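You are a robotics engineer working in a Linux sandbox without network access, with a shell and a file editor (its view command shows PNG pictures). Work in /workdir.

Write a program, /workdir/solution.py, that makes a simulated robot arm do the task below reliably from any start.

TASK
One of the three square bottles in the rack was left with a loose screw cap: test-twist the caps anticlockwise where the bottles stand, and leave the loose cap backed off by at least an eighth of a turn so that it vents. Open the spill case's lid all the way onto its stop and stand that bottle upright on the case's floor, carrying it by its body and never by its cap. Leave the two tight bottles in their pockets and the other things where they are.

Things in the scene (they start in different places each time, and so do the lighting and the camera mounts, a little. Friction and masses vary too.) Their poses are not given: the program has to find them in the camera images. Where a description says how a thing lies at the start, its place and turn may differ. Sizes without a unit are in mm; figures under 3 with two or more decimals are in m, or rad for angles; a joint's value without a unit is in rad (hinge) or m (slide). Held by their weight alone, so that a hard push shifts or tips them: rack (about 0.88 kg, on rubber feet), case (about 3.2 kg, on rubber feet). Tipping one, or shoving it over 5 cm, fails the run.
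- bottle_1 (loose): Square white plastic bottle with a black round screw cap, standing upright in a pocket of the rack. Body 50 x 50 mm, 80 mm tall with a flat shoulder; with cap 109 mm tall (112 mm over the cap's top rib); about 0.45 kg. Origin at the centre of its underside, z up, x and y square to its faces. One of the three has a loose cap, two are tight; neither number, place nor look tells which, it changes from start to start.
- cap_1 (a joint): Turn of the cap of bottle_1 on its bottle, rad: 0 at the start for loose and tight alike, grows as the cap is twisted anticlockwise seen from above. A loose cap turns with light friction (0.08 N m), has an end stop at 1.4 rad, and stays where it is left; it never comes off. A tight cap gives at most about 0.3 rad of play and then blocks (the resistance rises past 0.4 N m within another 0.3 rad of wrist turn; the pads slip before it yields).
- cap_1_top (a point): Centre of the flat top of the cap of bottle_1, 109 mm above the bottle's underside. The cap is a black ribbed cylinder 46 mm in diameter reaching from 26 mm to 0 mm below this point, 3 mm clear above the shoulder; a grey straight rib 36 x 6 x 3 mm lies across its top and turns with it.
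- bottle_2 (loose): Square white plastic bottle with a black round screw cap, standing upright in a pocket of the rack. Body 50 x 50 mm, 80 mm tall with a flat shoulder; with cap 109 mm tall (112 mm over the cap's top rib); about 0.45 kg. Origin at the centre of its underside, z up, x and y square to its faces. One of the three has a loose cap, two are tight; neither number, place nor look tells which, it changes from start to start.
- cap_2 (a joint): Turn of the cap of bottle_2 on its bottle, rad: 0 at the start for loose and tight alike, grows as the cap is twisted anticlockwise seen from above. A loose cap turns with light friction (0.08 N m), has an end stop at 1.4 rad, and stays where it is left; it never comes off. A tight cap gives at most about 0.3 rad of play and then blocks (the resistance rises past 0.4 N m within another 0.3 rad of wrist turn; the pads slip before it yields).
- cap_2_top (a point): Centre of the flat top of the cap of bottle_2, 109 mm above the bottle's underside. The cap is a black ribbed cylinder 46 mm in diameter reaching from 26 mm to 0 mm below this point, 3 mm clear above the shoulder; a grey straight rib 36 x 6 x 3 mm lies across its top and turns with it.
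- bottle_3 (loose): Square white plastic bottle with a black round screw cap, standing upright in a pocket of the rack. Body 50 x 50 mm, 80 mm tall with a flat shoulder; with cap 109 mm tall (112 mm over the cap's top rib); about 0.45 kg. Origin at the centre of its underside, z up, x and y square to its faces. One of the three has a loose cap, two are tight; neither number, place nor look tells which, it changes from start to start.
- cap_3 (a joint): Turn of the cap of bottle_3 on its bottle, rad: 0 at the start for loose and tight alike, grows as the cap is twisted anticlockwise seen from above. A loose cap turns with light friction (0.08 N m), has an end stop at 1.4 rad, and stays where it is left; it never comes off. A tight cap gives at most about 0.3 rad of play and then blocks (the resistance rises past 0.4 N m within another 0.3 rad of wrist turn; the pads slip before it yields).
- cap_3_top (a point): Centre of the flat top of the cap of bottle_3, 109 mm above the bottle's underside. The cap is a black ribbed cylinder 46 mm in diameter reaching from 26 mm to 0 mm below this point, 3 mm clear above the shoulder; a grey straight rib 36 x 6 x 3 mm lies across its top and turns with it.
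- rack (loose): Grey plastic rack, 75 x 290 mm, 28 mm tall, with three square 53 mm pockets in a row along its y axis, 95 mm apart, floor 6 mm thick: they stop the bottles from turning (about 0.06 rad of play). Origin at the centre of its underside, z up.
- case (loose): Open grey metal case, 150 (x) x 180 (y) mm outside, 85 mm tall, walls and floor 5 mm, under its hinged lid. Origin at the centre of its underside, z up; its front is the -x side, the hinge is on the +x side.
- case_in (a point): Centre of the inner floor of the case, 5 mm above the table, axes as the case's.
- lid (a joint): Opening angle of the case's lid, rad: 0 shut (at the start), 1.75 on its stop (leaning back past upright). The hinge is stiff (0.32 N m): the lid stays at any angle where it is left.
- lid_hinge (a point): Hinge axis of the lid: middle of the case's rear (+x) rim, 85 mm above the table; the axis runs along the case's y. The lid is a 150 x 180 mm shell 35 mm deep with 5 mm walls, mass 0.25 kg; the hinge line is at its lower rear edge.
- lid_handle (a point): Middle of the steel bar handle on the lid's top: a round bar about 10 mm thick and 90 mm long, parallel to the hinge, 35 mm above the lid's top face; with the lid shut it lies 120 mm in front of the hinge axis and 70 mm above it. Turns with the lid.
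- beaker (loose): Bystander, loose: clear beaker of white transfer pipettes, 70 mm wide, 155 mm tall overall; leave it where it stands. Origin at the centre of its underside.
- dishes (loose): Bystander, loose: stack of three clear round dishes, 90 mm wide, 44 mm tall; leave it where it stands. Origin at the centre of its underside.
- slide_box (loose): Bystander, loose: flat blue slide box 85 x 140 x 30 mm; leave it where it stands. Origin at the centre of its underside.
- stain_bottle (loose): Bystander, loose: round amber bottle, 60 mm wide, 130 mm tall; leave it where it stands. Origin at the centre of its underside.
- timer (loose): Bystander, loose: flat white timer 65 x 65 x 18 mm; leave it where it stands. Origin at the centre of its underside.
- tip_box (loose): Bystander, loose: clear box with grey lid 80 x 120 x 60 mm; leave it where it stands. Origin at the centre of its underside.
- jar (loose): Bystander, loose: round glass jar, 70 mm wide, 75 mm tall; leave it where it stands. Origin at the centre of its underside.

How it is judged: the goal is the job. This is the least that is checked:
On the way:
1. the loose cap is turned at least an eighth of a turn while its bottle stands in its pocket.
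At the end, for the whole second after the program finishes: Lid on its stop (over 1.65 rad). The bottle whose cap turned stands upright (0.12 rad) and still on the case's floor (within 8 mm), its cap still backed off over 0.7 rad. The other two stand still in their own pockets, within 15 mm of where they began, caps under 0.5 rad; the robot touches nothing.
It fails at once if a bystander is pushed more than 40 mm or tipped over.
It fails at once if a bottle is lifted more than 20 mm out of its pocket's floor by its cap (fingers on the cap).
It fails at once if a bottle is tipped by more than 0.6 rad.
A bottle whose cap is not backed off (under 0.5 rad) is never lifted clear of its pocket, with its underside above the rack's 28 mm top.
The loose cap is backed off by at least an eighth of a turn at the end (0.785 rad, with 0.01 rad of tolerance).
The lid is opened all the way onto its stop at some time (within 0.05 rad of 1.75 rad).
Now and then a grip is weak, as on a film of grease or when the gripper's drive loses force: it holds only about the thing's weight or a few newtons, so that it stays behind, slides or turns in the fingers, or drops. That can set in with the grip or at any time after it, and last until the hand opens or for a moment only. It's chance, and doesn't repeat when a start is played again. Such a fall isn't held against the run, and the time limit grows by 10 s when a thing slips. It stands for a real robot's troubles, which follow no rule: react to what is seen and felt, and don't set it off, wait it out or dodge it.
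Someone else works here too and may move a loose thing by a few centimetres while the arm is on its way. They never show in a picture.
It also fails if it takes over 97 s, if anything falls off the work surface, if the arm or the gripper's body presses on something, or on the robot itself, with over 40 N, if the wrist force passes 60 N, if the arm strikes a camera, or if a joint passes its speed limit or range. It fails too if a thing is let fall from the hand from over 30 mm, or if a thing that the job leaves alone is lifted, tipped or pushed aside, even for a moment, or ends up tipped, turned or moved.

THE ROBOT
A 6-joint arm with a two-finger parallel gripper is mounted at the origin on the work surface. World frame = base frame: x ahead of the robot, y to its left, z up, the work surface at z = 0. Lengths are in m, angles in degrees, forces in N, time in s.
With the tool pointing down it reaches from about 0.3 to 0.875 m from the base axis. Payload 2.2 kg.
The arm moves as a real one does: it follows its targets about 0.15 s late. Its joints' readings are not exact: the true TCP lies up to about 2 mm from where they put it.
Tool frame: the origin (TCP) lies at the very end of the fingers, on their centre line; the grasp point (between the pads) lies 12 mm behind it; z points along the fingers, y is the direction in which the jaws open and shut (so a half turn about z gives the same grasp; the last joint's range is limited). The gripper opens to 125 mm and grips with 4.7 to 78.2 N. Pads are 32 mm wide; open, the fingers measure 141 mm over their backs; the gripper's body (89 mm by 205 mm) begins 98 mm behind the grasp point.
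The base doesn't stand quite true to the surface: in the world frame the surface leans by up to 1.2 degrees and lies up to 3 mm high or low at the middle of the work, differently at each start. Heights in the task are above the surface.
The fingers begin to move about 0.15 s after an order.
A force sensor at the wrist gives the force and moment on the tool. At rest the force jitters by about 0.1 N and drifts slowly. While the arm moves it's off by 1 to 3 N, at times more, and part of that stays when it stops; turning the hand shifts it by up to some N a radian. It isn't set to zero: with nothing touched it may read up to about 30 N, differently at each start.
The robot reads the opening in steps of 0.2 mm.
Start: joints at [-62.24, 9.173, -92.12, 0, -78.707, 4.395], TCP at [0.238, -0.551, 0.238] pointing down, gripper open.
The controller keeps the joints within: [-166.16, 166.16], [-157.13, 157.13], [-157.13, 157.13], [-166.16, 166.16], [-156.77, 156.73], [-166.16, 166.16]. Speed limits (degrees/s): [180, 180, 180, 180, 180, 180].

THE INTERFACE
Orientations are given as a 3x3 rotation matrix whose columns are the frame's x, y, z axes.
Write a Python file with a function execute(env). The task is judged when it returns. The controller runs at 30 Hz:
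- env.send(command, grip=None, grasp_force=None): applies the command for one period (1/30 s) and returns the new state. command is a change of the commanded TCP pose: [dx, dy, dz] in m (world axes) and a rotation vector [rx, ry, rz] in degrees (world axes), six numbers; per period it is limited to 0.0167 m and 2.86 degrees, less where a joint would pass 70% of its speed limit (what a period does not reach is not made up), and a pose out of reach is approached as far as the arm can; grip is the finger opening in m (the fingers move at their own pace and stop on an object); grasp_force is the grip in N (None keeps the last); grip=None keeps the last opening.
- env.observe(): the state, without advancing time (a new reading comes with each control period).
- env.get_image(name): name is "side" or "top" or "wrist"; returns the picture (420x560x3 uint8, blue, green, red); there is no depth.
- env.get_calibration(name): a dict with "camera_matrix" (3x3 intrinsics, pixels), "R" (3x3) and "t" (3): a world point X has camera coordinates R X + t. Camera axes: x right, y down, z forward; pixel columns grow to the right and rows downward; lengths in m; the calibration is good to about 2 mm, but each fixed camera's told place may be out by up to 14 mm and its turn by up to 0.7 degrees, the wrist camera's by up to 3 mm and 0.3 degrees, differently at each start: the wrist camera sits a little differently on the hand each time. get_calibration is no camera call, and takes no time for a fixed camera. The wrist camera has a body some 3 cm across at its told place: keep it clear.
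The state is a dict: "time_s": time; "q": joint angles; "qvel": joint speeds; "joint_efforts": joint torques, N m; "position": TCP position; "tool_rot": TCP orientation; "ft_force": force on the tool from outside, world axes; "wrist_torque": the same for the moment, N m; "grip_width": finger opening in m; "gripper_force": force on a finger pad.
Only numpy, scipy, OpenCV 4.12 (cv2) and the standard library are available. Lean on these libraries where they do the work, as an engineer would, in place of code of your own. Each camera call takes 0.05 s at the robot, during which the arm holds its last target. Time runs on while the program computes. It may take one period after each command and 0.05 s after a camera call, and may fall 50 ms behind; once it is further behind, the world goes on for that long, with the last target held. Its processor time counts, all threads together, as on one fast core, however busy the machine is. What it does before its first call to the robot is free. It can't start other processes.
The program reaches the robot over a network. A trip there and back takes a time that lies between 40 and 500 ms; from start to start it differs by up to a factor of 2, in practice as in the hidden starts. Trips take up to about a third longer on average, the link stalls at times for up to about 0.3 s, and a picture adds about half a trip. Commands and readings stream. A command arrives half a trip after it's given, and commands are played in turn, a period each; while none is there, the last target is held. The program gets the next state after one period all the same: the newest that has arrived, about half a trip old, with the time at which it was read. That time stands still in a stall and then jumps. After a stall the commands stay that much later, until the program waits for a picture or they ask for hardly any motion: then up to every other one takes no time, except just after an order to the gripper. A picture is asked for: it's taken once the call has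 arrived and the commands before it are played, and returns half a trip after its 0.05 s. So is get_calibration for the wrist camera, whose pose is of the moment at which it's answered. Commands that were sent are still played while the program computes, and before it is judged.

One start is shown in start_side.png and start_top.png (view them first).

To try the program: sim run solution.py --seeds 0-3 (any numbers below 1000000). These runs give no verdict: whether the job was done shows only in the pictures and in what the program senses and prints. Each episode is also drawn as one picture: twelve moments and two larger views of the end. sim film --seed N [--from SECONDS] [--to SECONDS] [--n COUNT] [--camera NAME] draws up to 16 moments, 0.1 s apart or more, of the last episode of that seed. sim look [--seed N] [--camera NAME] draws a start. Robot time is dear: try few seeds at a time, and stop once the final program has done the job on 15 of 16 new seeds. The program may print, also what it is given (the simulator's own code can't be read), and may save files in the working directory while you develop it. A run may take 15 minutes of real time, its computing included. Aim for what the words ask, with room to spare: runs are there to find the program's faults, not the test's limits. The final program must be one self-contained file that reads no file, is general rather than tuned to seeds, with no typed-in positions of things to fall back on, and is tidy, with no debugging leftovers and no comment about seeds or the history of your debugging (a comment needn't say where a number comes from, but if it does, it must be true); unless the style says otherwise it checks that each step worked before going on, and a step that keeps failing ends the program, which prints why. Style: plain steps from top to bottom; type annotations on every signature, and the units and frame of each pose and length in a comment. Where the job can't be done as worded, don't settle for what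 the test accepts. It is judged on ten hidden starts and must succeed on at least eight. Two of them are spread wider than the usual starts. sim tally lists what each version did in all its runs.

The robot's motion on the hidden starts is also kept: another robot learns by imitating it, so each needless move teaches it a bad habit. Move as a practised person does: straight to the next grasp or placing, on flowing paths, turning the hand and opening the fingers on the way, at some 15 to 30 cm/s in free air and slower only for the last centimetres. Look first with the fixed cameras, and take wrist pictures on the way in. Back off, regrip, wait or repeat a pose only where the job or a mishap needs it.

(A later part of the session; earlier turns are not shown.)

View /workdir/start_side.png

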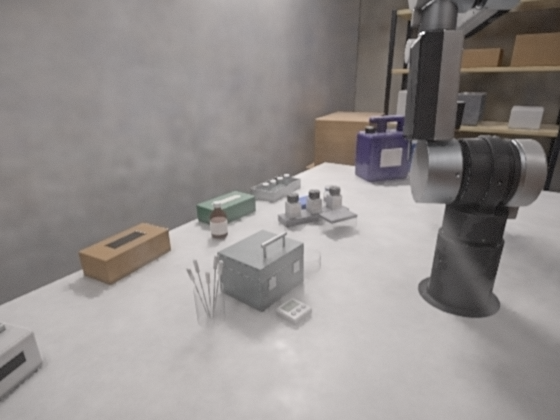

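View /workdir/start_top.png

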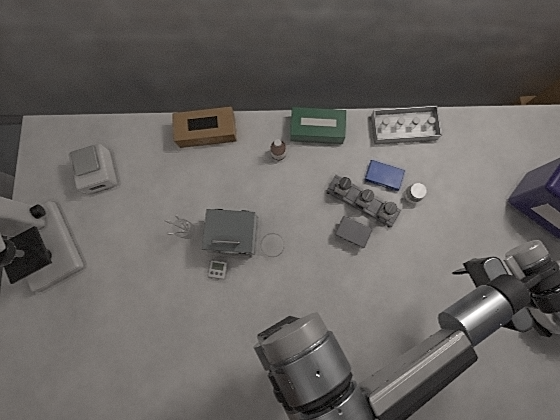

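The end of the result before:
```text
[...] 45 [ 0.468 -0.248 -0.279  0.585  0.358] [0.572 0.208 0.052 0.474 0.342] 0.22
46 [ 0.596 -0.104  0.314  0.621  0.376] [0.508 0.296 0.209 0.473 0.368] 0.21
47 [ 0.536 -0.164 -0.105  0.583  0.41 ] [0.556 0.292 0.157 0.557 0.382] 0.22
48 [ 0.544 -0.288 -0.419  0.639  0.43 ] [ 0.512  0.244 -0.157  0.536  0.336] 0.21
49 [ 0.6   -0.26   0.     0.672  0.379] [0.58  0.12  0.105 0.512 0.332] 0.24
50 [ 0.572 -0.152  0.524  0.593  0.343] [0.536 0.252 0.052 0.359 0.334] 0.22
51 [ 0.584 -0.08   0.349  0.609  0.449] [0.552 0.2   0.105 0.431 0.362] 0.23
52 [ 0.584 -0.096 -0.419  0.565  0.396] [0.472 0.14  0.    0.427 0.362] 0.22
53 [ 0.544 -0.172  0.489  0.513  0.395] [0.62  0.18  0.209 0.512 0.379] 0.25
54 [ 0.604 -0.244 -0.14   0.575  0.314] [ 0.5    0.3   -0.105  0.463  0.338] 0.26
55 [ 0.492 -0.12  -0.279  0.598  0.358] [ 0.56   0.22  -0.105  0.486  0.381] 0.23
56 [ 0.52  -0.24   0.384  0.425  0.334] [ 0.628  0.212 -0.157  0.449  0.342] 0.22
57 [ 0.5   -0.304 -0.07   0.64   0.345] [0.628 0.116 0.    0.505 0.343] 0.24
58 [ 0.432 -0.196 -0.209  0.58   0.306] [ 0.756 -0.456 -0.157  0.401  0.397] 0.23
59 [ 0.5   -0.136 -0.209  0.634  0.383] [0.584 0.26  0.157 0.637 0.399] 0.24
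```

```bash
cd /workdir; cat > dev/rec.py <<'E'

import pickle as _pk, time as _tm, traceback as _tb
class _Rec:
    def __init__(s,env): s.e=env; s.log=[]; s.pics=[]; s.cal={}
    def send(s,c,grip=None,grasp_force=None):
        st=s.e.send(c,grip,grasp_force); s.log.append((np.array(c),grip,grasp_force,st)); return st
    def observe(s): return s.e.observe()
    def get_image(s,n):
        im=s.e.get_image(n); s.pics.append((n,im,s.e.observe(),len(s.log))); return im
    def get_calibration(s,n):
        c=s.e.get_calibration(n); s.cal.setdefault(n,[]).append((c,s.e.observe())); return c
_execute=execute
def execute(env):
    r=_Rec(env); s0=env.observe()
    try: _execute(r)
    except Exception: print(_tb.format_exc()[-900:])
    finally:
        name='/workdir/data/r_%d.pkl'%(_tm.time()*1000%1e9)
        print('LOG',name)
        _pk.dump(dict(log=r.log,pics=r.pics,cal=r.cal,s0=s0),open(name,'wb'))
E
cat > dev/p1.py <<'E'

def down(yaw): return Rotation.from_euler('z',yaw).as_matrix()@np.diag([1.,-1,-1])
def execute(env):
    np.set_printoptions(precision=4,suppress=True)
    s=env.observe(); P=[s['position'].copy(),s['tool_rot'].copy()]
    def go(p,R,grip=None):
        p0,R0=P; rv=Rotation.from_matrix(R@R0.T).as_rotvec(degrees=True)
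        n=int(max(np.linalg.norm(p-p0)/0.18,np.linalg.norm(rv)/42,0.5)*30)
        u=np.linspace(0,1,n+1);u=u**3*(10-15*u+6*u*u)
        for du in np.diff(u): env.send(np.r_[(p-p0)*du,rv*du],grip)
        P[:]=[p,R]
        for i in range(5): env.send(np.zeros(6))
        env.get_image('wrist'); env.get_calibration('wrist'); s=env.observe()
        print(s['time_s'],s['position']-p,Rotation.from_matrix(s['tool_rot']@R.T).as_rotvec(degrees=True),s['q'])
    c=env.get_calibration('top'); v=View(env.get_image('top'),c['camera_matrix'],c['R'],c['t'])
    env.get_calibration('side');env.get_image('wrist'); env.get_calibration('wrist')
    r=find_rack(v,np.array([.2,-.7]),[.9,.7],.004);k=find_case(v,np.array([.2,-.7]),[.9,.7],.004)
    print(r,k)
    go(np.r_[r[:2],.2],down(r[2]))
    go(np.r_[r[:2],.15],down(r[2]),0.08)
    go(np.r_[r[:2],.15],down(r[2]-1.57))
    go(np.r_[r[:2],.24],down(k[2]-1.57))
    go(np.r_[k[:2],.24],down(k[2]-1.57),0.125)
    go(np.r_[k[:2],.19]-[.045,0,0],down(k[2]-1.57),0.05)
E
cat dev/vis0.py dev/p1.py dev/rec.py > dev/run.py; sim run dev/run.py --seeds 1-2
```

```text
seed 1: ran (12.47 s, 0.22 s of it while the program computed)
  peaks (forces smoothed over 0.04 s; joint_speed as a share of its limit): {'wrist_N': 2.93, 'joint_speed': 0.44}
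  printed:
    [ 0.472  -0.048   0.0698  0.5711  0.3307] [0.604  0.144  0.0524 0.4412 0.4056]
    4.05 [ 0.0016 -0.0054  0.0057] [-0.0436 -0.6092 -0.0051] [  -0.8719   -7.9183 -112.9088   -0.0357  -74.3997   -4.8574]
    4.9667 [ 0.0023 -0.0051  0.0063] [-0.0484 -0.6684  0.0414] [  -0.833    -5.5255 -116.1957   -0.0413  -68.6608   -4.8596]
    7.5583 [ 0.0017 -0.005   0.0055] [-0.6081  0.0328  0.0417] [  -0.3445   -4.9216 -115.7957   -0.6509  -69.156    85.7999]
    8.5083 [ 0.001  -0.0052  0.0043] [-0.6354  0.1643  0.0476] [  -0.3438   -8.5947 -109.4077   -0.6476  -79.3479   86.6836]
    10.2083 [ 0.0015 -0.0054  0.0057] [-0.5987  0.0527 -0.0042] [ 17.4858  12.1132 -88.0614  -0.5637 -80.0561 104.5428]
    11.1333 [ 0.0026 -0.0047  0.0064] [-0.5747  0.0032  0.0192] [ 18.8533   7.7467 -98.3288  -0.5644 -74.1139 105.9439]
    LOG /workdir/data/r_214660116.pkl
seed 2: ran (13.79 s, 0.21 s of it while the program computed)
  peaks (forces smoothed over 0.04 s; joint_speed as a share of its limit): {'wrist_N': 3.45, 'joint_speed': 0.43}
  printed:
    [ 0.544  -0.184   0.1745  0.6579  0.4031] [0.556  0.284  0.1047 0.6096 0.3617]
    3.8083 [-0.0011 -0.0011  0.0003] [-0.1387 -0.0626 -0.0122] [-14.1461   6.6735 -99.0353  -0.1239 -74.1966 -24.1002]
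    4.8917 [-0.0006 -0.0008  0.0005] [-0.1468 -0.0924  0.033 ] [ -14.1111    8.9498 -102.0355   -0.1284  -68.8893  -24.0979]
    7.5083 [-0.0009 -0.0007  0.0001] [-0.0771  0.1312  0.0376] [ -14.1114    9.147  -101.8571   -0.1143  -69.1043   65.8462]
    8.45 [-0.0014 -0.0003 -0.001 ] [-0.0245  0.2154  0.0492] [-14.109    5.5821 -96.011   -0.0779 -78.6098  69.8117]
    11.5 [-0.0008 -0.0013  0.0003] [-0.0616  0.1314 -0.0235] [ 31.2034  12.4801 -88.147    0.0157 -79.5172 115.1784]
    12.45 [-0.0003 -0.0002  0.0009] [ 0.0021  0.1131 -0.0017] [ 33.5257   8.7131 -97.786    0.0669 -73.5941 117.4628]
    LOG /workdir/data/r_214661029.pkl
seed 1 drawn, picture: /workdir/pics/film_4_1.png
seed 2 drawn, picture: /workdir/pics/film_4_2.png
2 run
```

```bash
cd /workdir; cat > dev/t1.py <<'E'
import pickle,glob,numpy as np,cv2
from scipy.spatial.transform import Rotation as Ro
np.set_printoptions(precision=4,suppress=True,linewidth=200)
rows=[]
for f in sorted(glob.glob('data/r_*')):
    d=pickle.load(open(f,'rb'))
    ims=[p[1] for p in d['pics']][2:]
    rows+=[np.hstack(ims[:3]),np.hstack(ims[3:])]
    for c,s in d['cal']['wrist']:
        R=np.array(c['R']);C=-R.T@c['t']
        print(s['tool_rot'].T@(C-s['position']),Ro.from_matrix(R@s['tool_rot']).as_rotvec(degrees=True))
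    p=d['s0']['position'].copy()
    for i,(c,g,F,s) in enumerate(d['log'][:130]):
        p+=c[:3]
        if i%4==0 or 85<i: print(i,s['time_s'],p,s['position'],s['ft_force'].round(1),s['wrist_torque'].round(3),round(s['grip_width'],4))
    print([ (p[2]['time_s'],p[3]) for p in d['pics']])
cv2.imwrite('m.png',np.vstack(rows))
E
python3 dev/t1.py
```

View /workdir/m.png

View /workdir/pics/film_4_1.png

```text
[ 0.0695 -0.0033 -0.2061] [  9.8365   9.7128 -89.6186]
[ 0.0695 -0.0034 -0.2061] [  9.8347   9.7073 -89.6139]
[ 0.0695 -0.0033 -0.2061] [  9.8343   9.7112 -89.6178]
[ 0.0695 -0.0034 -0.2061] [  9.8345   9.7113 -89.6133]
[ 0.0695 -0.0034 -0.206 ] [  9.8336   9.7106 -89.6143]
[ 0.0695 -0.0034 -0.206 ] [  9.8378   9.7091 -89.6158]
[ 0.0695 -0.0034 -0.2061] [  9.8337   9.7126 -89.6168]
0 0.6333 [ 0.2362 -0.5458  0.2328] [ 0.2362 -0.5458  0.2328] [ 1.  -6.8 -3.2] [ 0.014 -0.004  0.003] 0.1251
4 0.7667 [ 0.2366 -0.545   0.2328] [ 0.2362 -0.5457  0.2328] [ 1.1 -6.8 -3.1] [0.009 0.005 0.007] 0.1251
8 0.8917 [ 0.2382 -0.5416  0.2326] [ 0.2362 -0.5458  0.233 ] [ 1.  -7.  -3.4] [0.025 0.004 0.003] 0.1251
12 1.0417 [ 0.2417 -0.5342  0.2321] [ 0.2369 -0.5458  0.2348] [ 0.4 -7.3 -2.8] [-0.012  0.047  0.008] 0.1251
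16 1.175 [ 0.2476 -0.5217  0.2313] [ 0.2407 -0.5437  0.2379] [ 0.2 -7.7 -3.3] [-0.047  0.017 -0.005] 0.1251
20 1.3083 [ 0.2561 -0.5038  0.2301] [ 0.2453 -0.5345  0.2373] [ 0.7 -6.6 -2. ] [ 0.018  0.026 -0.006] 0.1251
24 1.4333 [ 0.2672 -0.4804  0.2285] [ 0.2515 -0.522   0.2366] [ 3.1 -6.1 -4.4] [-0.023  0.03   0.001] 0.1251
28 1.575 [ 0.2807 -0.4519  0.2267] [ 0.2614 -0.5016  0.2355] [ 0.9 -5.8 -4.4] [-0.023  0.041  0.008] 0.1251
32 1.7 [ 0.2964 -0.4188  0.2245] [ 0.2706 -0.4824  0.2345] [-0.3 -8.4 -3.4] [-0.108  0.1   -0.003] 0.1251
36 1.8333 [ 0.3138 -0.382   0.222 ] [ 0.2836 -0.455   0.2327] [ 1.6 -6.  -0.8] [-0.017  0.058 -0.011] 0.1251
40 1.9667 [ 0.3324 -0.3427  0.2194] [ 0.2993 -0.4222  0.2309] [ 1.6 -4.6 -2.4] [ 0.002  0.042 -0.003] 0.1251
44 2.1083 [ 0.3517 -0.302   0.2168] [ 0.3179 -0.3833  0.2286] [ 1.2 -4.9 -3.5] [ 0.006  0.04  -0.004] 0.1251
48 2.225 [ 0.3711 -0.2611  0.2141] [ 0.3343 -0.3491  0.2266] [ 5.2 -4.  -3.7] [ 0.025  0.041 -0.021] 0.1251
52 2.35 [ 0.3899 -0.2213  0.2114] [ 0.3523 -0.3112  0.2242] [ 2.5 -4.  -1.9] [ 0.042  0.028 -0.009] 0.1251
56 2.5083 [ 0.4076 -0.1839  0.209 ] [ 0.3752 -0.2629  0.2211] [ 2.6 -2.5 -2. ] [ 0.053  0.032 -0.019] 0.1251
60 2.6333 [ 0.4238 -0.1498  0.2067] [ 0.3928 -0.2258  0.2187] [ 3.5 -3.3 -2.1] [ 0.048  0.034 -0.034] 0.1251
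64 2.775 [ 0.4379 -0.12    0.2048] [ 0.4114 -0.1862  0.216 ] [ 2.5 -3.  -1.4] [ 0.066  0.018 -0.014] 0.1251
68 2.9083 [ 0.4496 -0.0953  0.2031] [ 0.4271 -0.1524  0.2141] [ 3.2 -3.3 -2.6] [ 0.06  -0.024 -0.025] 0.1251
72 3.0333 [ 0.4587 -0.076   0.2018] [ 0.4384 -0.1243  0.2107] [ 3.4 -2.8 -3.5] [ 0.079  0.052 -0.022] 0.1251
76 3.1667 [ 0.4653 -0.0622  0.2009] [ 0.4501 -0.0996  0.2092] [ 2.8 -1.6 -2.7] [ 0.079  0.019 -0.017] 0.1251
80 3.3 [ 0.4694 -0.0536  0.2004] [ 0.4589 -0.0803  0.2079] [ 2.8 -1.1 -3.7] [ 0.084  0.039 -0.019] 0.1251
84 3.425 [ 0.4714 -0.0493  0.2001] [ 0.4656 -0.0678  0.207 ] [ 4.1 -1.2 -2.7] [ 0.064  0.028 -0.017] 0.1251
86 3.4917 [ 0.4718 -0.0484  0.2   ] [ 0.4682 -0.063   0.2065] [ 2.8 -1.8 -3.8] [ 0.091  0.029 -0.015] 0.1251
87 3.525 [ 0.4719 -0.0482  0.2   ] [ 0.4693 -0.0611  0.2063] [ 1.5 -1.3 -3.4] [ 0.075  0.02  -0.013] 0.1251
88 3.575 [ 0.472  -0.0481  0.2   ] [ 0.4705 -0.0587  0.2061] [ 2.7 -1.6 -3.7] [ 0.058  0.029 -0.014] 0.1251
89 3.6083 [ 0.472 -0.048  0.2  ] [ 0.4712 -0.0574  0.2059] [ 2.9 -1.4 -3.9] [ 0.067  0.027 -0.021] 0.1251
90 3.6417 [ 0.472 -0.048  0.2  ] [ 0.4718 -0.0564  0.2058] [ 3.3 -1.6 -4. ] [ 0.059  0.028 -0.025] 0.1251
91 3.6667 [ 0.472 -0.048  0.2  ] [ 0.4722 -0.0557  0.2058] [ 2.4 -1.3 -3.5] [ 0.055  0.037 -0.019] 0.1251
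92 3.7 [ 0.472 -0.048  0.2  ] [ 0.4726 -0.055   0.2057] [ 2.7 -1.8 -3.5] [ 0.06   0.042 -0.02 ] 0.1251
93 3.7333 [ 0.472 -0.048  0.2  ] [ 0.4728 -0.0545  0.2057] [ 2.8 -1.4 -3.3] [ 0.05   0.042 -0.024] 0.1251
94 3.7667 [ 0.472 -0.048  0.2  ] [ 0.4731 -0.0542  0.2056] [ 2.8 -1.3 -3.4] [ 0.043  0.047 -0.004] 0.1251
95 3.8083 [ 0.472 -0.048  0.2  ] [ 0.4733 -0.0539  0.2056] [ 2.6 -1.6 -3.3] [ 0.046  0.055 -0.006] 0.1251
96 4.0833 [ 0.472  -0.048   0.1999] [ 0.4736 -0.0534  0.2057] [ 2.5 -1.7 -3. ] [ 0.047  0.066 -0.009] 0.1251
97 4.1167 [ 0.472 -0.048  0.199] [ 0.4737 -0.0533  0.2057] [ 2.6 -1.6 -3. ] [ 0.039  0.053 -0.013] 0.1251
98 4.1417 [ 0.472  -0.048   0.1971] [ 0.4737 -0.0533  0.2057] [ 2.6 -1.5 -3.1] [ 0.044  0.051 -0.025] 0.1251
99 4.1583 [ 0.472  -0.048   0.1939] [ 0.4737 -0.0533  0.2057] [ 2.5 -1.7 -3.1] [ 0.032  0.052 -0.024] 0.1251
100 4.2 [ 0.472  -0.048   0.1895] [ 0.4737 -0.0533  0.2057] [ 2.5 -1.7 -3.1] [ 0.045  0.061 -0.026] 0.1251
101 4.2417 [ 0.472  -0.048   0.1841] [ 0.4738 -0.0532  0.2056] [ 2.3 -1.6 -3.1] [ 0.043  0.077 -0.026] 0.1251
102 4.275 [ 0.472  -0.048   0.1781] [ 0.4743 -0.0532  0.2055] [ 2.4 -1.6 -3. ] [ 0.031  0.103 -0.01 ] 0.1251
103 4.3167 [ 0.472  -0.048   0.1719] [ 0.4754 -0.0532  0.205 ] [ 3.  -1.9 -2. ] [ 0.042  0.076 -0.011] 0.1206
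104 4.35 [ 0.472  -0.048   0.1659] [ 0.4765 -0.0533  0.2038] [ 3.4 -2.  -0.4] [ 0.033  0.002 -0.016] 0.1139
105 4.3833 [ 0.472  -0.048   0.1605] [ 0.477  -0.0532  0.2011] [ 3.3 -1.3  0.1] [ 0.041  0.011 -0.019] 0.106
106 4.4167 [ 0.472  -0.048   0.1561] [ 0.477  -0.0532  0.197 ] [ 3.5 -2.  -0.5] [ 0.045  0.003 -0.023] 0.0973
107 4.4417 [ 0.472  -0.048   0.1529] [ 0.4766 -0.0532  0.1931] [ 2.7 -2.1 -0.9] [ 0.034  0.033 -0.012] 0.0908
108 4.475 [ 0.472 -0.048  0.151] [ 0.4757 -0.0531  0.1872] [ 2.9 -1.5 -2. ] [ 0.025  0.04  -0.014] 0.0853
109 4.5083 [ 0.472  -0.048   0.1501] [ 0.4748 -0.0531  0.181 ] [ 2.7 -1.  -2.5] [ 0.035  0.057 -0.017] 0.0827
110 4.5333 [ 0.472 -0.048  0.15 ] [ 0.4742 -0.0531  0.1764] [ 3.4 -1.5 -3.1] [ 0.036  0.068 -0.029] 0.0816
111 4.5833 [ 0.472 -0.048  0.15 ] [ 0.4731 -0.0531  0.1681] [ 3.1 -2.4 -3.3] [ 0.042  0.061 -0.021] 0.0806
112 4.6083 [ 0.472 -0.048  0.15 ] [ 0.4727 -0.053   0.1647] [ 3.4 -2.  -4. ] [ 0.029  0.068 -0.015] 0.0804
113 4.6417 [ 0.472 -0.048  0.15 ] [ 0.4723 -0.0531  0.1611] [ 3.5 -2.  -4.5] [ 0.036  0.058 -0.025] 0.0802
114 4.6833 [ 0.472 -0.048  0.15 ] [ 0.4721 -0.0531  0.1581] [ 2.8 -2.1 -4.8] [ 0.035  0.076 -0.002] 0.08
115 4.7083 [ 0.472 -0.048  0.15 ] [ 0.4722 -0.0531  0.1571] [ 2.8 -2.6 -4.4] [ 0.036  0.078 -0.022] 0.08
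116 5.0167 [ 0.472 -0.048  0.15 ] [ 0.4742 -0.0531  0.1562] [ 2.6 -1.8 -2.8] [ 0.029  0.047 -0.019] 0.08
117 5.0583 [ 0.472 -0.048  0.15 ] [ 0.4741 -0.0531  0.1561] [ 2.5 -1.7 -2.7] [ 0.033  0.05  -0.017] 0.08
118 5.0833 [ 0.472 -0.048  0.15 ] [ 0.4741 -0.0531  0.156 ] [ 2.5 -1.5 -2.9] [ 0.033  0.062 -0.018] 0.08
119 5.1167 [ 0.472 -0.048  0.15 ] [ 0.474  -0.0531  0.156 ] [ 2.7 -1.7 -2.8] [ 0.046  0.05  -0.014] 0.08
120 5.15 [ 0.472 -0.048  0.15 ] [ 0.474  -0.0531  0.1559] [ 2.7 -1.7 -2.7] [ 0.041  0.053 -0.021] 0.08
121 5.1917 [ 0.472 -0.048  0.15 ] [ 0.474  -0.0531  0.1559] [ 2.6 -1.8 -2.6] [ 0.031  0.039 -0.014] 0.08
122 5.225 [ 0.472 -0.048  0.15 ] [ 0.474  -0.0531  0.1559] [ 2.7 -1.7 -2.8] [ 0.034  0.046 -0.029] 0.08
123 5.2417 [ 0.472 -0.048  0.15 ] [ 0.4739 -0.0531  0.1559] [ 2.5 -1.5 -3. ] [ 0.041  0.055 -0.   ] 0.08
124 5.2917 [ 0.472 -0.048  0.15 ] [ 0.4739 -0.0531  0.1558] [ 2.4 -1.8 -2.9] [ 0.036  0.05  -0.016] 0.08
125 5.325 [ 0.472 -0.048  0.15 ] [ 0.4739 -0.0531  0.1558] [ 2.4 -1.8 -2.7] [ 0.031  0.042 -0.012] 0.08
126 5.3583 [ 0.472 -0.048  0.15 ] [ 0.4739 -0.0531  0.1558] [ 2.6 -1.9 -2.8] [ 0.024  0.036 -0.017] 0.08
127 5.3833 [ 0.472 -0.048  0.15 ] [ 0.4738 -0.0531  0.1558] [ 2.5 -1.9 -3. ] [ 0.037  0.05  -0.017] 0.08
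128 5.4 [ 0.472 -0.048  0.15 ] [ 0.4738 -0.0531  0.1558] [ 2.5 -2.1 -3.2] [ 0.028  0.045 -0.01 ] 0.08
129 5.4583 [ 0.472 -0.048  0.15 ] [ 0.4738 -0.0531  0.1557] [ 2.7 -2.1 -3. ] [ 0.018  0.061 -0.014] 0.08
[(0.125, 0), (0.2917, 0), (3.9667, 96), (4.8833, 116), (7.4917, 185), (8.4, 205), (10.125, 248), (11.05, 268)]
[ 0.0695 -0.0033 -0.2061] [  9.8332   9.7087 -89.6164]
[ 0.0695 -0.0033 -0.2061] [  9.8364   9.7093 -89.6172]
[ 0.0696 -0.0033 -0.2063] [  9.8334   9.7035 -89.6147]
[ 0.0695 -0.0034 -0.2061] [  9.8318   9.7068 -89.6117]
[ 0.0695 -0.0034 -0.2061] [  9.8404   9.7104 -89.6177]
[ 0.0695 -0.0034 -0.2061] [  9.8354   9.7104 -89.6172]
[ 0.0695 -0.0034 -0.2061] [  9.8353   9.7142 -89.6176]
0 0.7417 [ 0.2389 -0.5501  0.2383] [ 0.2388 -0.5502  0.2383] [ -0.3  -2.5 -10.5] [ 0.064 -0.148  0.042] 0.1251
4 0.875 [ 0.2396 -0.5492  0.2382] [ 0.2388 -0.5502  0.2383] [ -0.1  -2.7 -10.6] [ 0.081 -0.147  0.035] 0.1251
8 1.0 [ 0.2426 -0.5456  0.2378] [ 0.2388 -0.5501  0.2384] [ -0.5  -2.6 -10.5] [ 0.071 -0.151  0.03 ] 0.1251
12 1.1417 [ 0.2493 -0.5375  0.237 ] [ 0.2396 -0.5499  0.2395] [-0.8 -3.9 -9.5] [-0.009 -0.136  0.029] 0.1251
16 1.275 [ 0.2603 -0.5244  0.2356] [ 0.2434 -0.5449  0.2387] [-1.3 -4.1 -9.8] [ 0.036 -0.107  0.032] 0.1251
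20 1.4083 [ 0.2758 -0.5058  0.2336] [ 0.2512 -0.5352  0.2371] [ -0.4  -4.5 -11.7] [ 0.046 -0.1    0.035] 0.1251
24 1.5417 [ 0.2955 -0.4822  0.2312] [ 0.2634 -0.5206  0.2356] [ -0.8  -2.1 -11.9] [ 0.038 -0.103  0.042] 0.1251
28 1.675 [ 0.3189 -0.4541  0.2282] [ 0.28   -0.5008  0.2337] [ -0.2  -2.7 -10.9] [ 0.059 -0.102  0.015] 0.1251
32 1.8083 [ 0.3452 -0.4225  0.2249] [ 0.3007 -0.4763  0.2313] [  0.2  -1.9 -11.8] [ 0.078 -0.102  0.015] 0.1251
36 1.9417 [ 0.3734 -0.3887  0.2214] [ 0.3248 -0.4476  0.2285] [ -2.7  -2.4 -11. ] [ 0.096 -0.108  0.023] 0.1251
40 2.075 [ 0.4023 -0.354   0.2178] [ 0.3515 -0.4156  0.2253] [  0.7  -2.4 -11.8] [ 0.117 -0.094  0.012] 0.1251
44 2.2083 [ 0.4308 -0.3199  0.2142] [ 0.3798 -0.3817  0.2219] [ -0.2   0.  -11.2] [ 0.136 -0.093  0.015] 0.1251
48 2.3417 [ 0.4576 -0.2876  0.2108] [ 0.4071 -0.3487  0.2185] [ -0.4  -1.8 -10.3] [ 0.108 -0.05   0.018] 0.1251
52 2.475 [ 0.4819 -0.2586  0.2078] [ 0.435  -0.3155  0.2158] [-1.2 -2.  -9.9] [ 0.155 -0.119  0.01 ] 0.1251
56 2.6083 [ 0.5026 -0.2337  0.2052] [ 0.4596 -0.2827  0.2107] [ -0.8   0.3 -11.2] [ 0.215 -0.039  0.005] 0.1251
60 2.7417 [ 0.5191 -0.2139  0.2031] [ 0.4833 -0.2543  0.2079] [  0.5   0.4 -11.8] [ 0.229 -0.071  0.004] 0.1251
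64 2.8667 [ 0.5312 -0.1993  0.2016] [ 0.5019 -0.2315  0.2053] [ -1.1  -0.  -10.3] [ 0.243 -0.057  0.001] 0.1251
68 3.0083 [ 0.5389 -0.1901  0.2006] [ 0.5188 -0.211   0.2031] [ -0.9  -0.6 -10.4] [ 0.242 -0.043 -0.007] 0.1251
72 3.1417 [ 0.5428 -0.1854  0.2001] [ 0.5305 -0.1981  0.2017] [ -0.5  -1.2 -10.1] [ 0.226 -0.031  0.002] 0.1251
76 3.275 [ 0.544  -0.1841  0.2   ] [ 0.5378 -0.1903  0.2007] [ -0.5  -0.4 -11.2] [ 0.222 -0.045 -0.003] 0.1251
80 3.4083 [ 0.544 -0.184  0.2  ] [ 0.5414 -0.1865  0.2003] [ -0.6  -0.3 -10.3] [ 0.211 -0.013 -0.012] 0.1251
84 3.8333 [ 0.544  -0.184   0.1999] [ 0.5429 -0.1851  0.2003] [ -0.9  -0.8 -10.3] [ 0.188 -0.001  0.003] 0.1251
86 3.9083 [ 0.544  -0.184   0.1971] [ 0.543  -0.185   0.2002] [ -0.8  -0.9 -10.3] [ 0.178 -0.    -0.013] 0.1251
87 3.9333 [ 0.544  -0.184   0.1939] [ 0.543  -0.1849  0.2002] [ -0.8  -0.8 -10.4] [ 0.173  0.001 -0.01 ] 0.1251
88 3.9667 [ 0.544  -0.184   0.1895] [ 0.543  -0.1849  0.2002] [ -1.   -0.9 -10.3] [ 0.185 -0.    -0.011] 0.1251
89 4.0083 [ 0.544  -0.184   0.1841] [ 0.5431 -0.1849  0.2002] [ -0.6  -0.6 -10.4] [ 0.185  0.021 -0.022] 0.1251
90 4.0417 [ 0.544  -0.184   0.1781] [ 0.5434 -0.1849  0.2001] [ -0.7  -0.9 -10.4] [ 0.203  0.053 -0.011] 0.1251
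91 4.0667 [ 0.544  -0.184   0.1719] [ 0.5439 -0.185   0.1999] [ -0.5  -1.  -10.4] [ 0.203  0.053 -0.014] 0.1239
92 4.1 [ 0.544  -0.184   0.1659] [ 0.5449 -0.1853  0.1994] [-0.6 -1.1 -9.2] [ 0.185  0.004 -0.006] 0.119
93 4.1417 [ 0.544  -0.184   0.1605] [ 0.5461 -0.1856  0.1973] [-1.  -0.9 -8.1] [ 0.177 -0.046 -0.012] 0.1099
94 4.175 [ 0.544  -0.184   0.1561] [ 0.5464 -0.1857  0.1941] [-2.1 -0.5 -8. ] [ 0.176 -0.038 -0.02 ] 0.1017
95 4.2083 [ 0.544  -0.184   0.1529] [ 0.5461 -0.1856  0.1894] [-0.7 -0.2 -8.5] [ 0.186 -0.044 -0.011] 0.093
96 4.2417 [ 0.544 -0.184  0.151] [ 0.5454 -0.1853  0.1836] [-0.4 -1.1 -9.6] [ 0.18  -0.016 -0.011] 0.0865
97 4.275 [ 0.544  -0.184   0.1501] [ 0.5445 -0.1851  0.1773] [-0.2 -0.3 -9.8] [ 0.169  0.012 -0.014] 0.0831
98 4.3083 [ 0.544 -0.184  0.15 ] [ 0.5435 -0.1849  0.1709] [ -0.4  -0.8 -11. ] [ 0.177 -0.    -0.002] 0.0816
99 4.3417 [ 0.544 -0.184  0.15 ] [ 0.5426 -0.1846  0.1651] [ -0.4  -0.6 -11.7] [ 0.186  0.019 -0.018] 0.0808
100 4.375 [ 0.544 -0.184  0.15 ] [ 0.5418 -0.1844  0.16  ] [ -2.4  -0.7 -12.1] [ 0.201  0.029 -0.011] 0.0804
101 4.4083 [ 0.544 -0.184  0.15 ] [ 0.5414 -0.1843  0.1561] [ -2.2  -0.8 -12.3] [ 0.187  0.019 -0.018] 0.0802
102 4.4417 [ 0.544 -0.184  0.15 ] [ 0.5413 -0.1843  0.1534] [ -1.   -0.7 -12.2] [ 0.186  0.024 -0.008] 0.0802
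103 4.475 [ 0.544 -0.184  0.15 ] [ 0.5414 -0.1843  0.1517] [ -1.6  -0.1 -11.3] [0.18  0.02  0.002] 0.08
104 4.9333 [ 0.544 -0.184  0.15 ] [ 0.5433 -0.1848  0.1505] [ -0.7  -0.8 -10.5] [ 0.184  0.006 -0.016] 0.08
105 4.9667 [ 0.544 -0.184  0.15 ] [ 0.5433 -0.1848  0.1504] [ -0.7  -0.8 -10.4] [ 0.188  0.006 -0.014] 0.08
106 4.9917 [ 0.544 -0.184  0.15 ] [ 0.5433 -0.1848  0.1504] [ -0.8  -0.7 -10.5] [ 0.176  0.002 -0.008] 0.08
107 5.0167 [ 0.544 -0.184  0.15 ] [ 0.5432 -0.1848  0.1504] [ -0.8  -0.6 -10.6] [ 0.189  0.009 -0.01 ] 0.08
108 5.0667 [ 0.544 -0.184  0.15 ] [ 0.5432 -0.1848  0.1504] [ -0.9  -0.9 -10.5] [ 0.184 -0.001 -0.013] 0.08
109 5.0833 [ 0.544 -0.184  0.15 ] [ 0.5432 -0.1848  0.1504] [ -0.7  -0.8 -10.6] [ 0.181  0.013 -0.003] 0.08
110 5.1333 [ 0.544 -0.184  0.15 ] [ 0.5432 -0.1848  0.1504] [ -0.7  -0.8 -10.5] [ 0.187  0.002 -0.005] 0.08
111 5.1667 [ 0.544 -0.184  0.15 ] [ 0.5432 -0.1848  0.1503] [ -0.8  -0.9 -10.6] [ 0.188  0.004 -0.02 ] 0.08
112 5.1917 [ 0.544 -0.184  0.15 ] [ 0.5432 -0.1848  0.1503] [ -0.5  -0.8 -10.6] [ 0.184  0.005 -0.008] 0.08
113 5.2167 [ 0.544 -0.184  0.15 ] [ 0.5432 -0.1848  0.1503] [ -0.9  -0.8 -10.7] [ 0.179 -0.001 -0.01 ] 0.08
114 5.2667 [ 0.544 -0.184  0.15 ] [ 0.5432 -0.1848  0.1503] [ -0.6  -0.8 -10.4] [ 0.177  0.009 -0.009] 0.08
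115 5.2833 [ 0.544 -0.184  0.15 ] [ 0.5432 -0.1847  0.1503] [ -0.8  -0.8 -10.2] [ 0.188  0.008 -0.006] 0.08
116 5.3333 [ 0.544 -0.184  0.15 ] [ 0.5431 -0.1848  0.1503] [ -0.8  -0.7 -10.8] [ 0.177 -0.001 -0.014] 0.08
117 5.3667 [ 0.544 -0.184  0.15 ] [ 0.5432 -0.1848  0.1503] [ -1.   -0.5 -10.8] [ 0.18  -0.007 -0.005] 0.08
118 5.3917 [ 0.544 -0.184  0.15 ] [ 0.5432 -0.1848  0.1503] [ -1.   -0.2 -10.7] [ 0.19  -0.001 -0.009] 0.08
119 5.425 [ 0.544 -0.184  0.15 ] [ 0.5432 -0.1848  0.1503] [ -1.   -0.3 -10.4] [ 0.185 -0.011 -0.005] 0.08
120 5.4667 [ 0.544 -0.184  0.15 ] [ 0.5432 -0.1848  0.1503] [ -0.9  -0.8 -10.5] [ 0.174  0.013 -0.006] 0.08
121 5.4917 [ 0.544 -0.184  0.15 ] [ 0.5432 -0.1848  0.1503] [ -1.   -0.6 -10.6] [ 0.177 -0.015 -0.003] 0.08
122 5.5333 [ 0.544 -0.184  0.15 ] [ 0.5432 -0.1848  0.1503] [ -1.4  -0.6 -10.4] [ 0.186 -0.006 -0.019] 0.08
123 5.5667 [ 0.544 -0.184  0.15 ] [ 0.5432 -0.1848  0.1503] [ -1.2  -0.3 -10.3] [ 0.182 -0.015 -0.019] 0.08
124 5.5917 [ 0.544 -0.184  0.15 ] [ 0.5432 -0.1848  0.1503] [ -1.3   0.  -10.3] [ 0.194 -0.014 -0.009] 0.08
125 5.6333 [ 0.544 -0.184  0.15 ] [ 0.5432 -0.1848  0.1503] [ -0.9  -0.7 -10.3] [ 0.177 -0.02  -0.006] 0.08
126 5.6667 [ 0.544 -0.184  0.15 ] [ 0.5432 -0.1848  0.1503] [ -0.4  -1.3 -11.2] [ 0.179 -0.017 -0.004] 0.08
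127 5.7 [ 0.544 -0.184  0.15 ] [ 0.5432 -0.1848  0.1503] [ -0.1  -0.9 -10.4] [ 0.178 -0.01   0.003] 0.08
128 5.725 [ 0.544 -0.184  0.15 ] [ 0.5432 -0.1848  0.1503] [-0.  -1.4 -9.9] [ 0.178 -0.027  0.005] 0.08
129 5.7667 [ 0.544 -0.184  0.15 ] [ 0.5432 -0.1848  0.1503] [-0.3 -1.7 -9.7] [ 0.193 -0.032 -0.003] 0.08
[(0.225, 0), (0.3917, 0), (3.7167, 84), (4.6667, 104), (7.3917, 173), (8.3667, 193), (11.4083, 276), (12.35, 296)]
```

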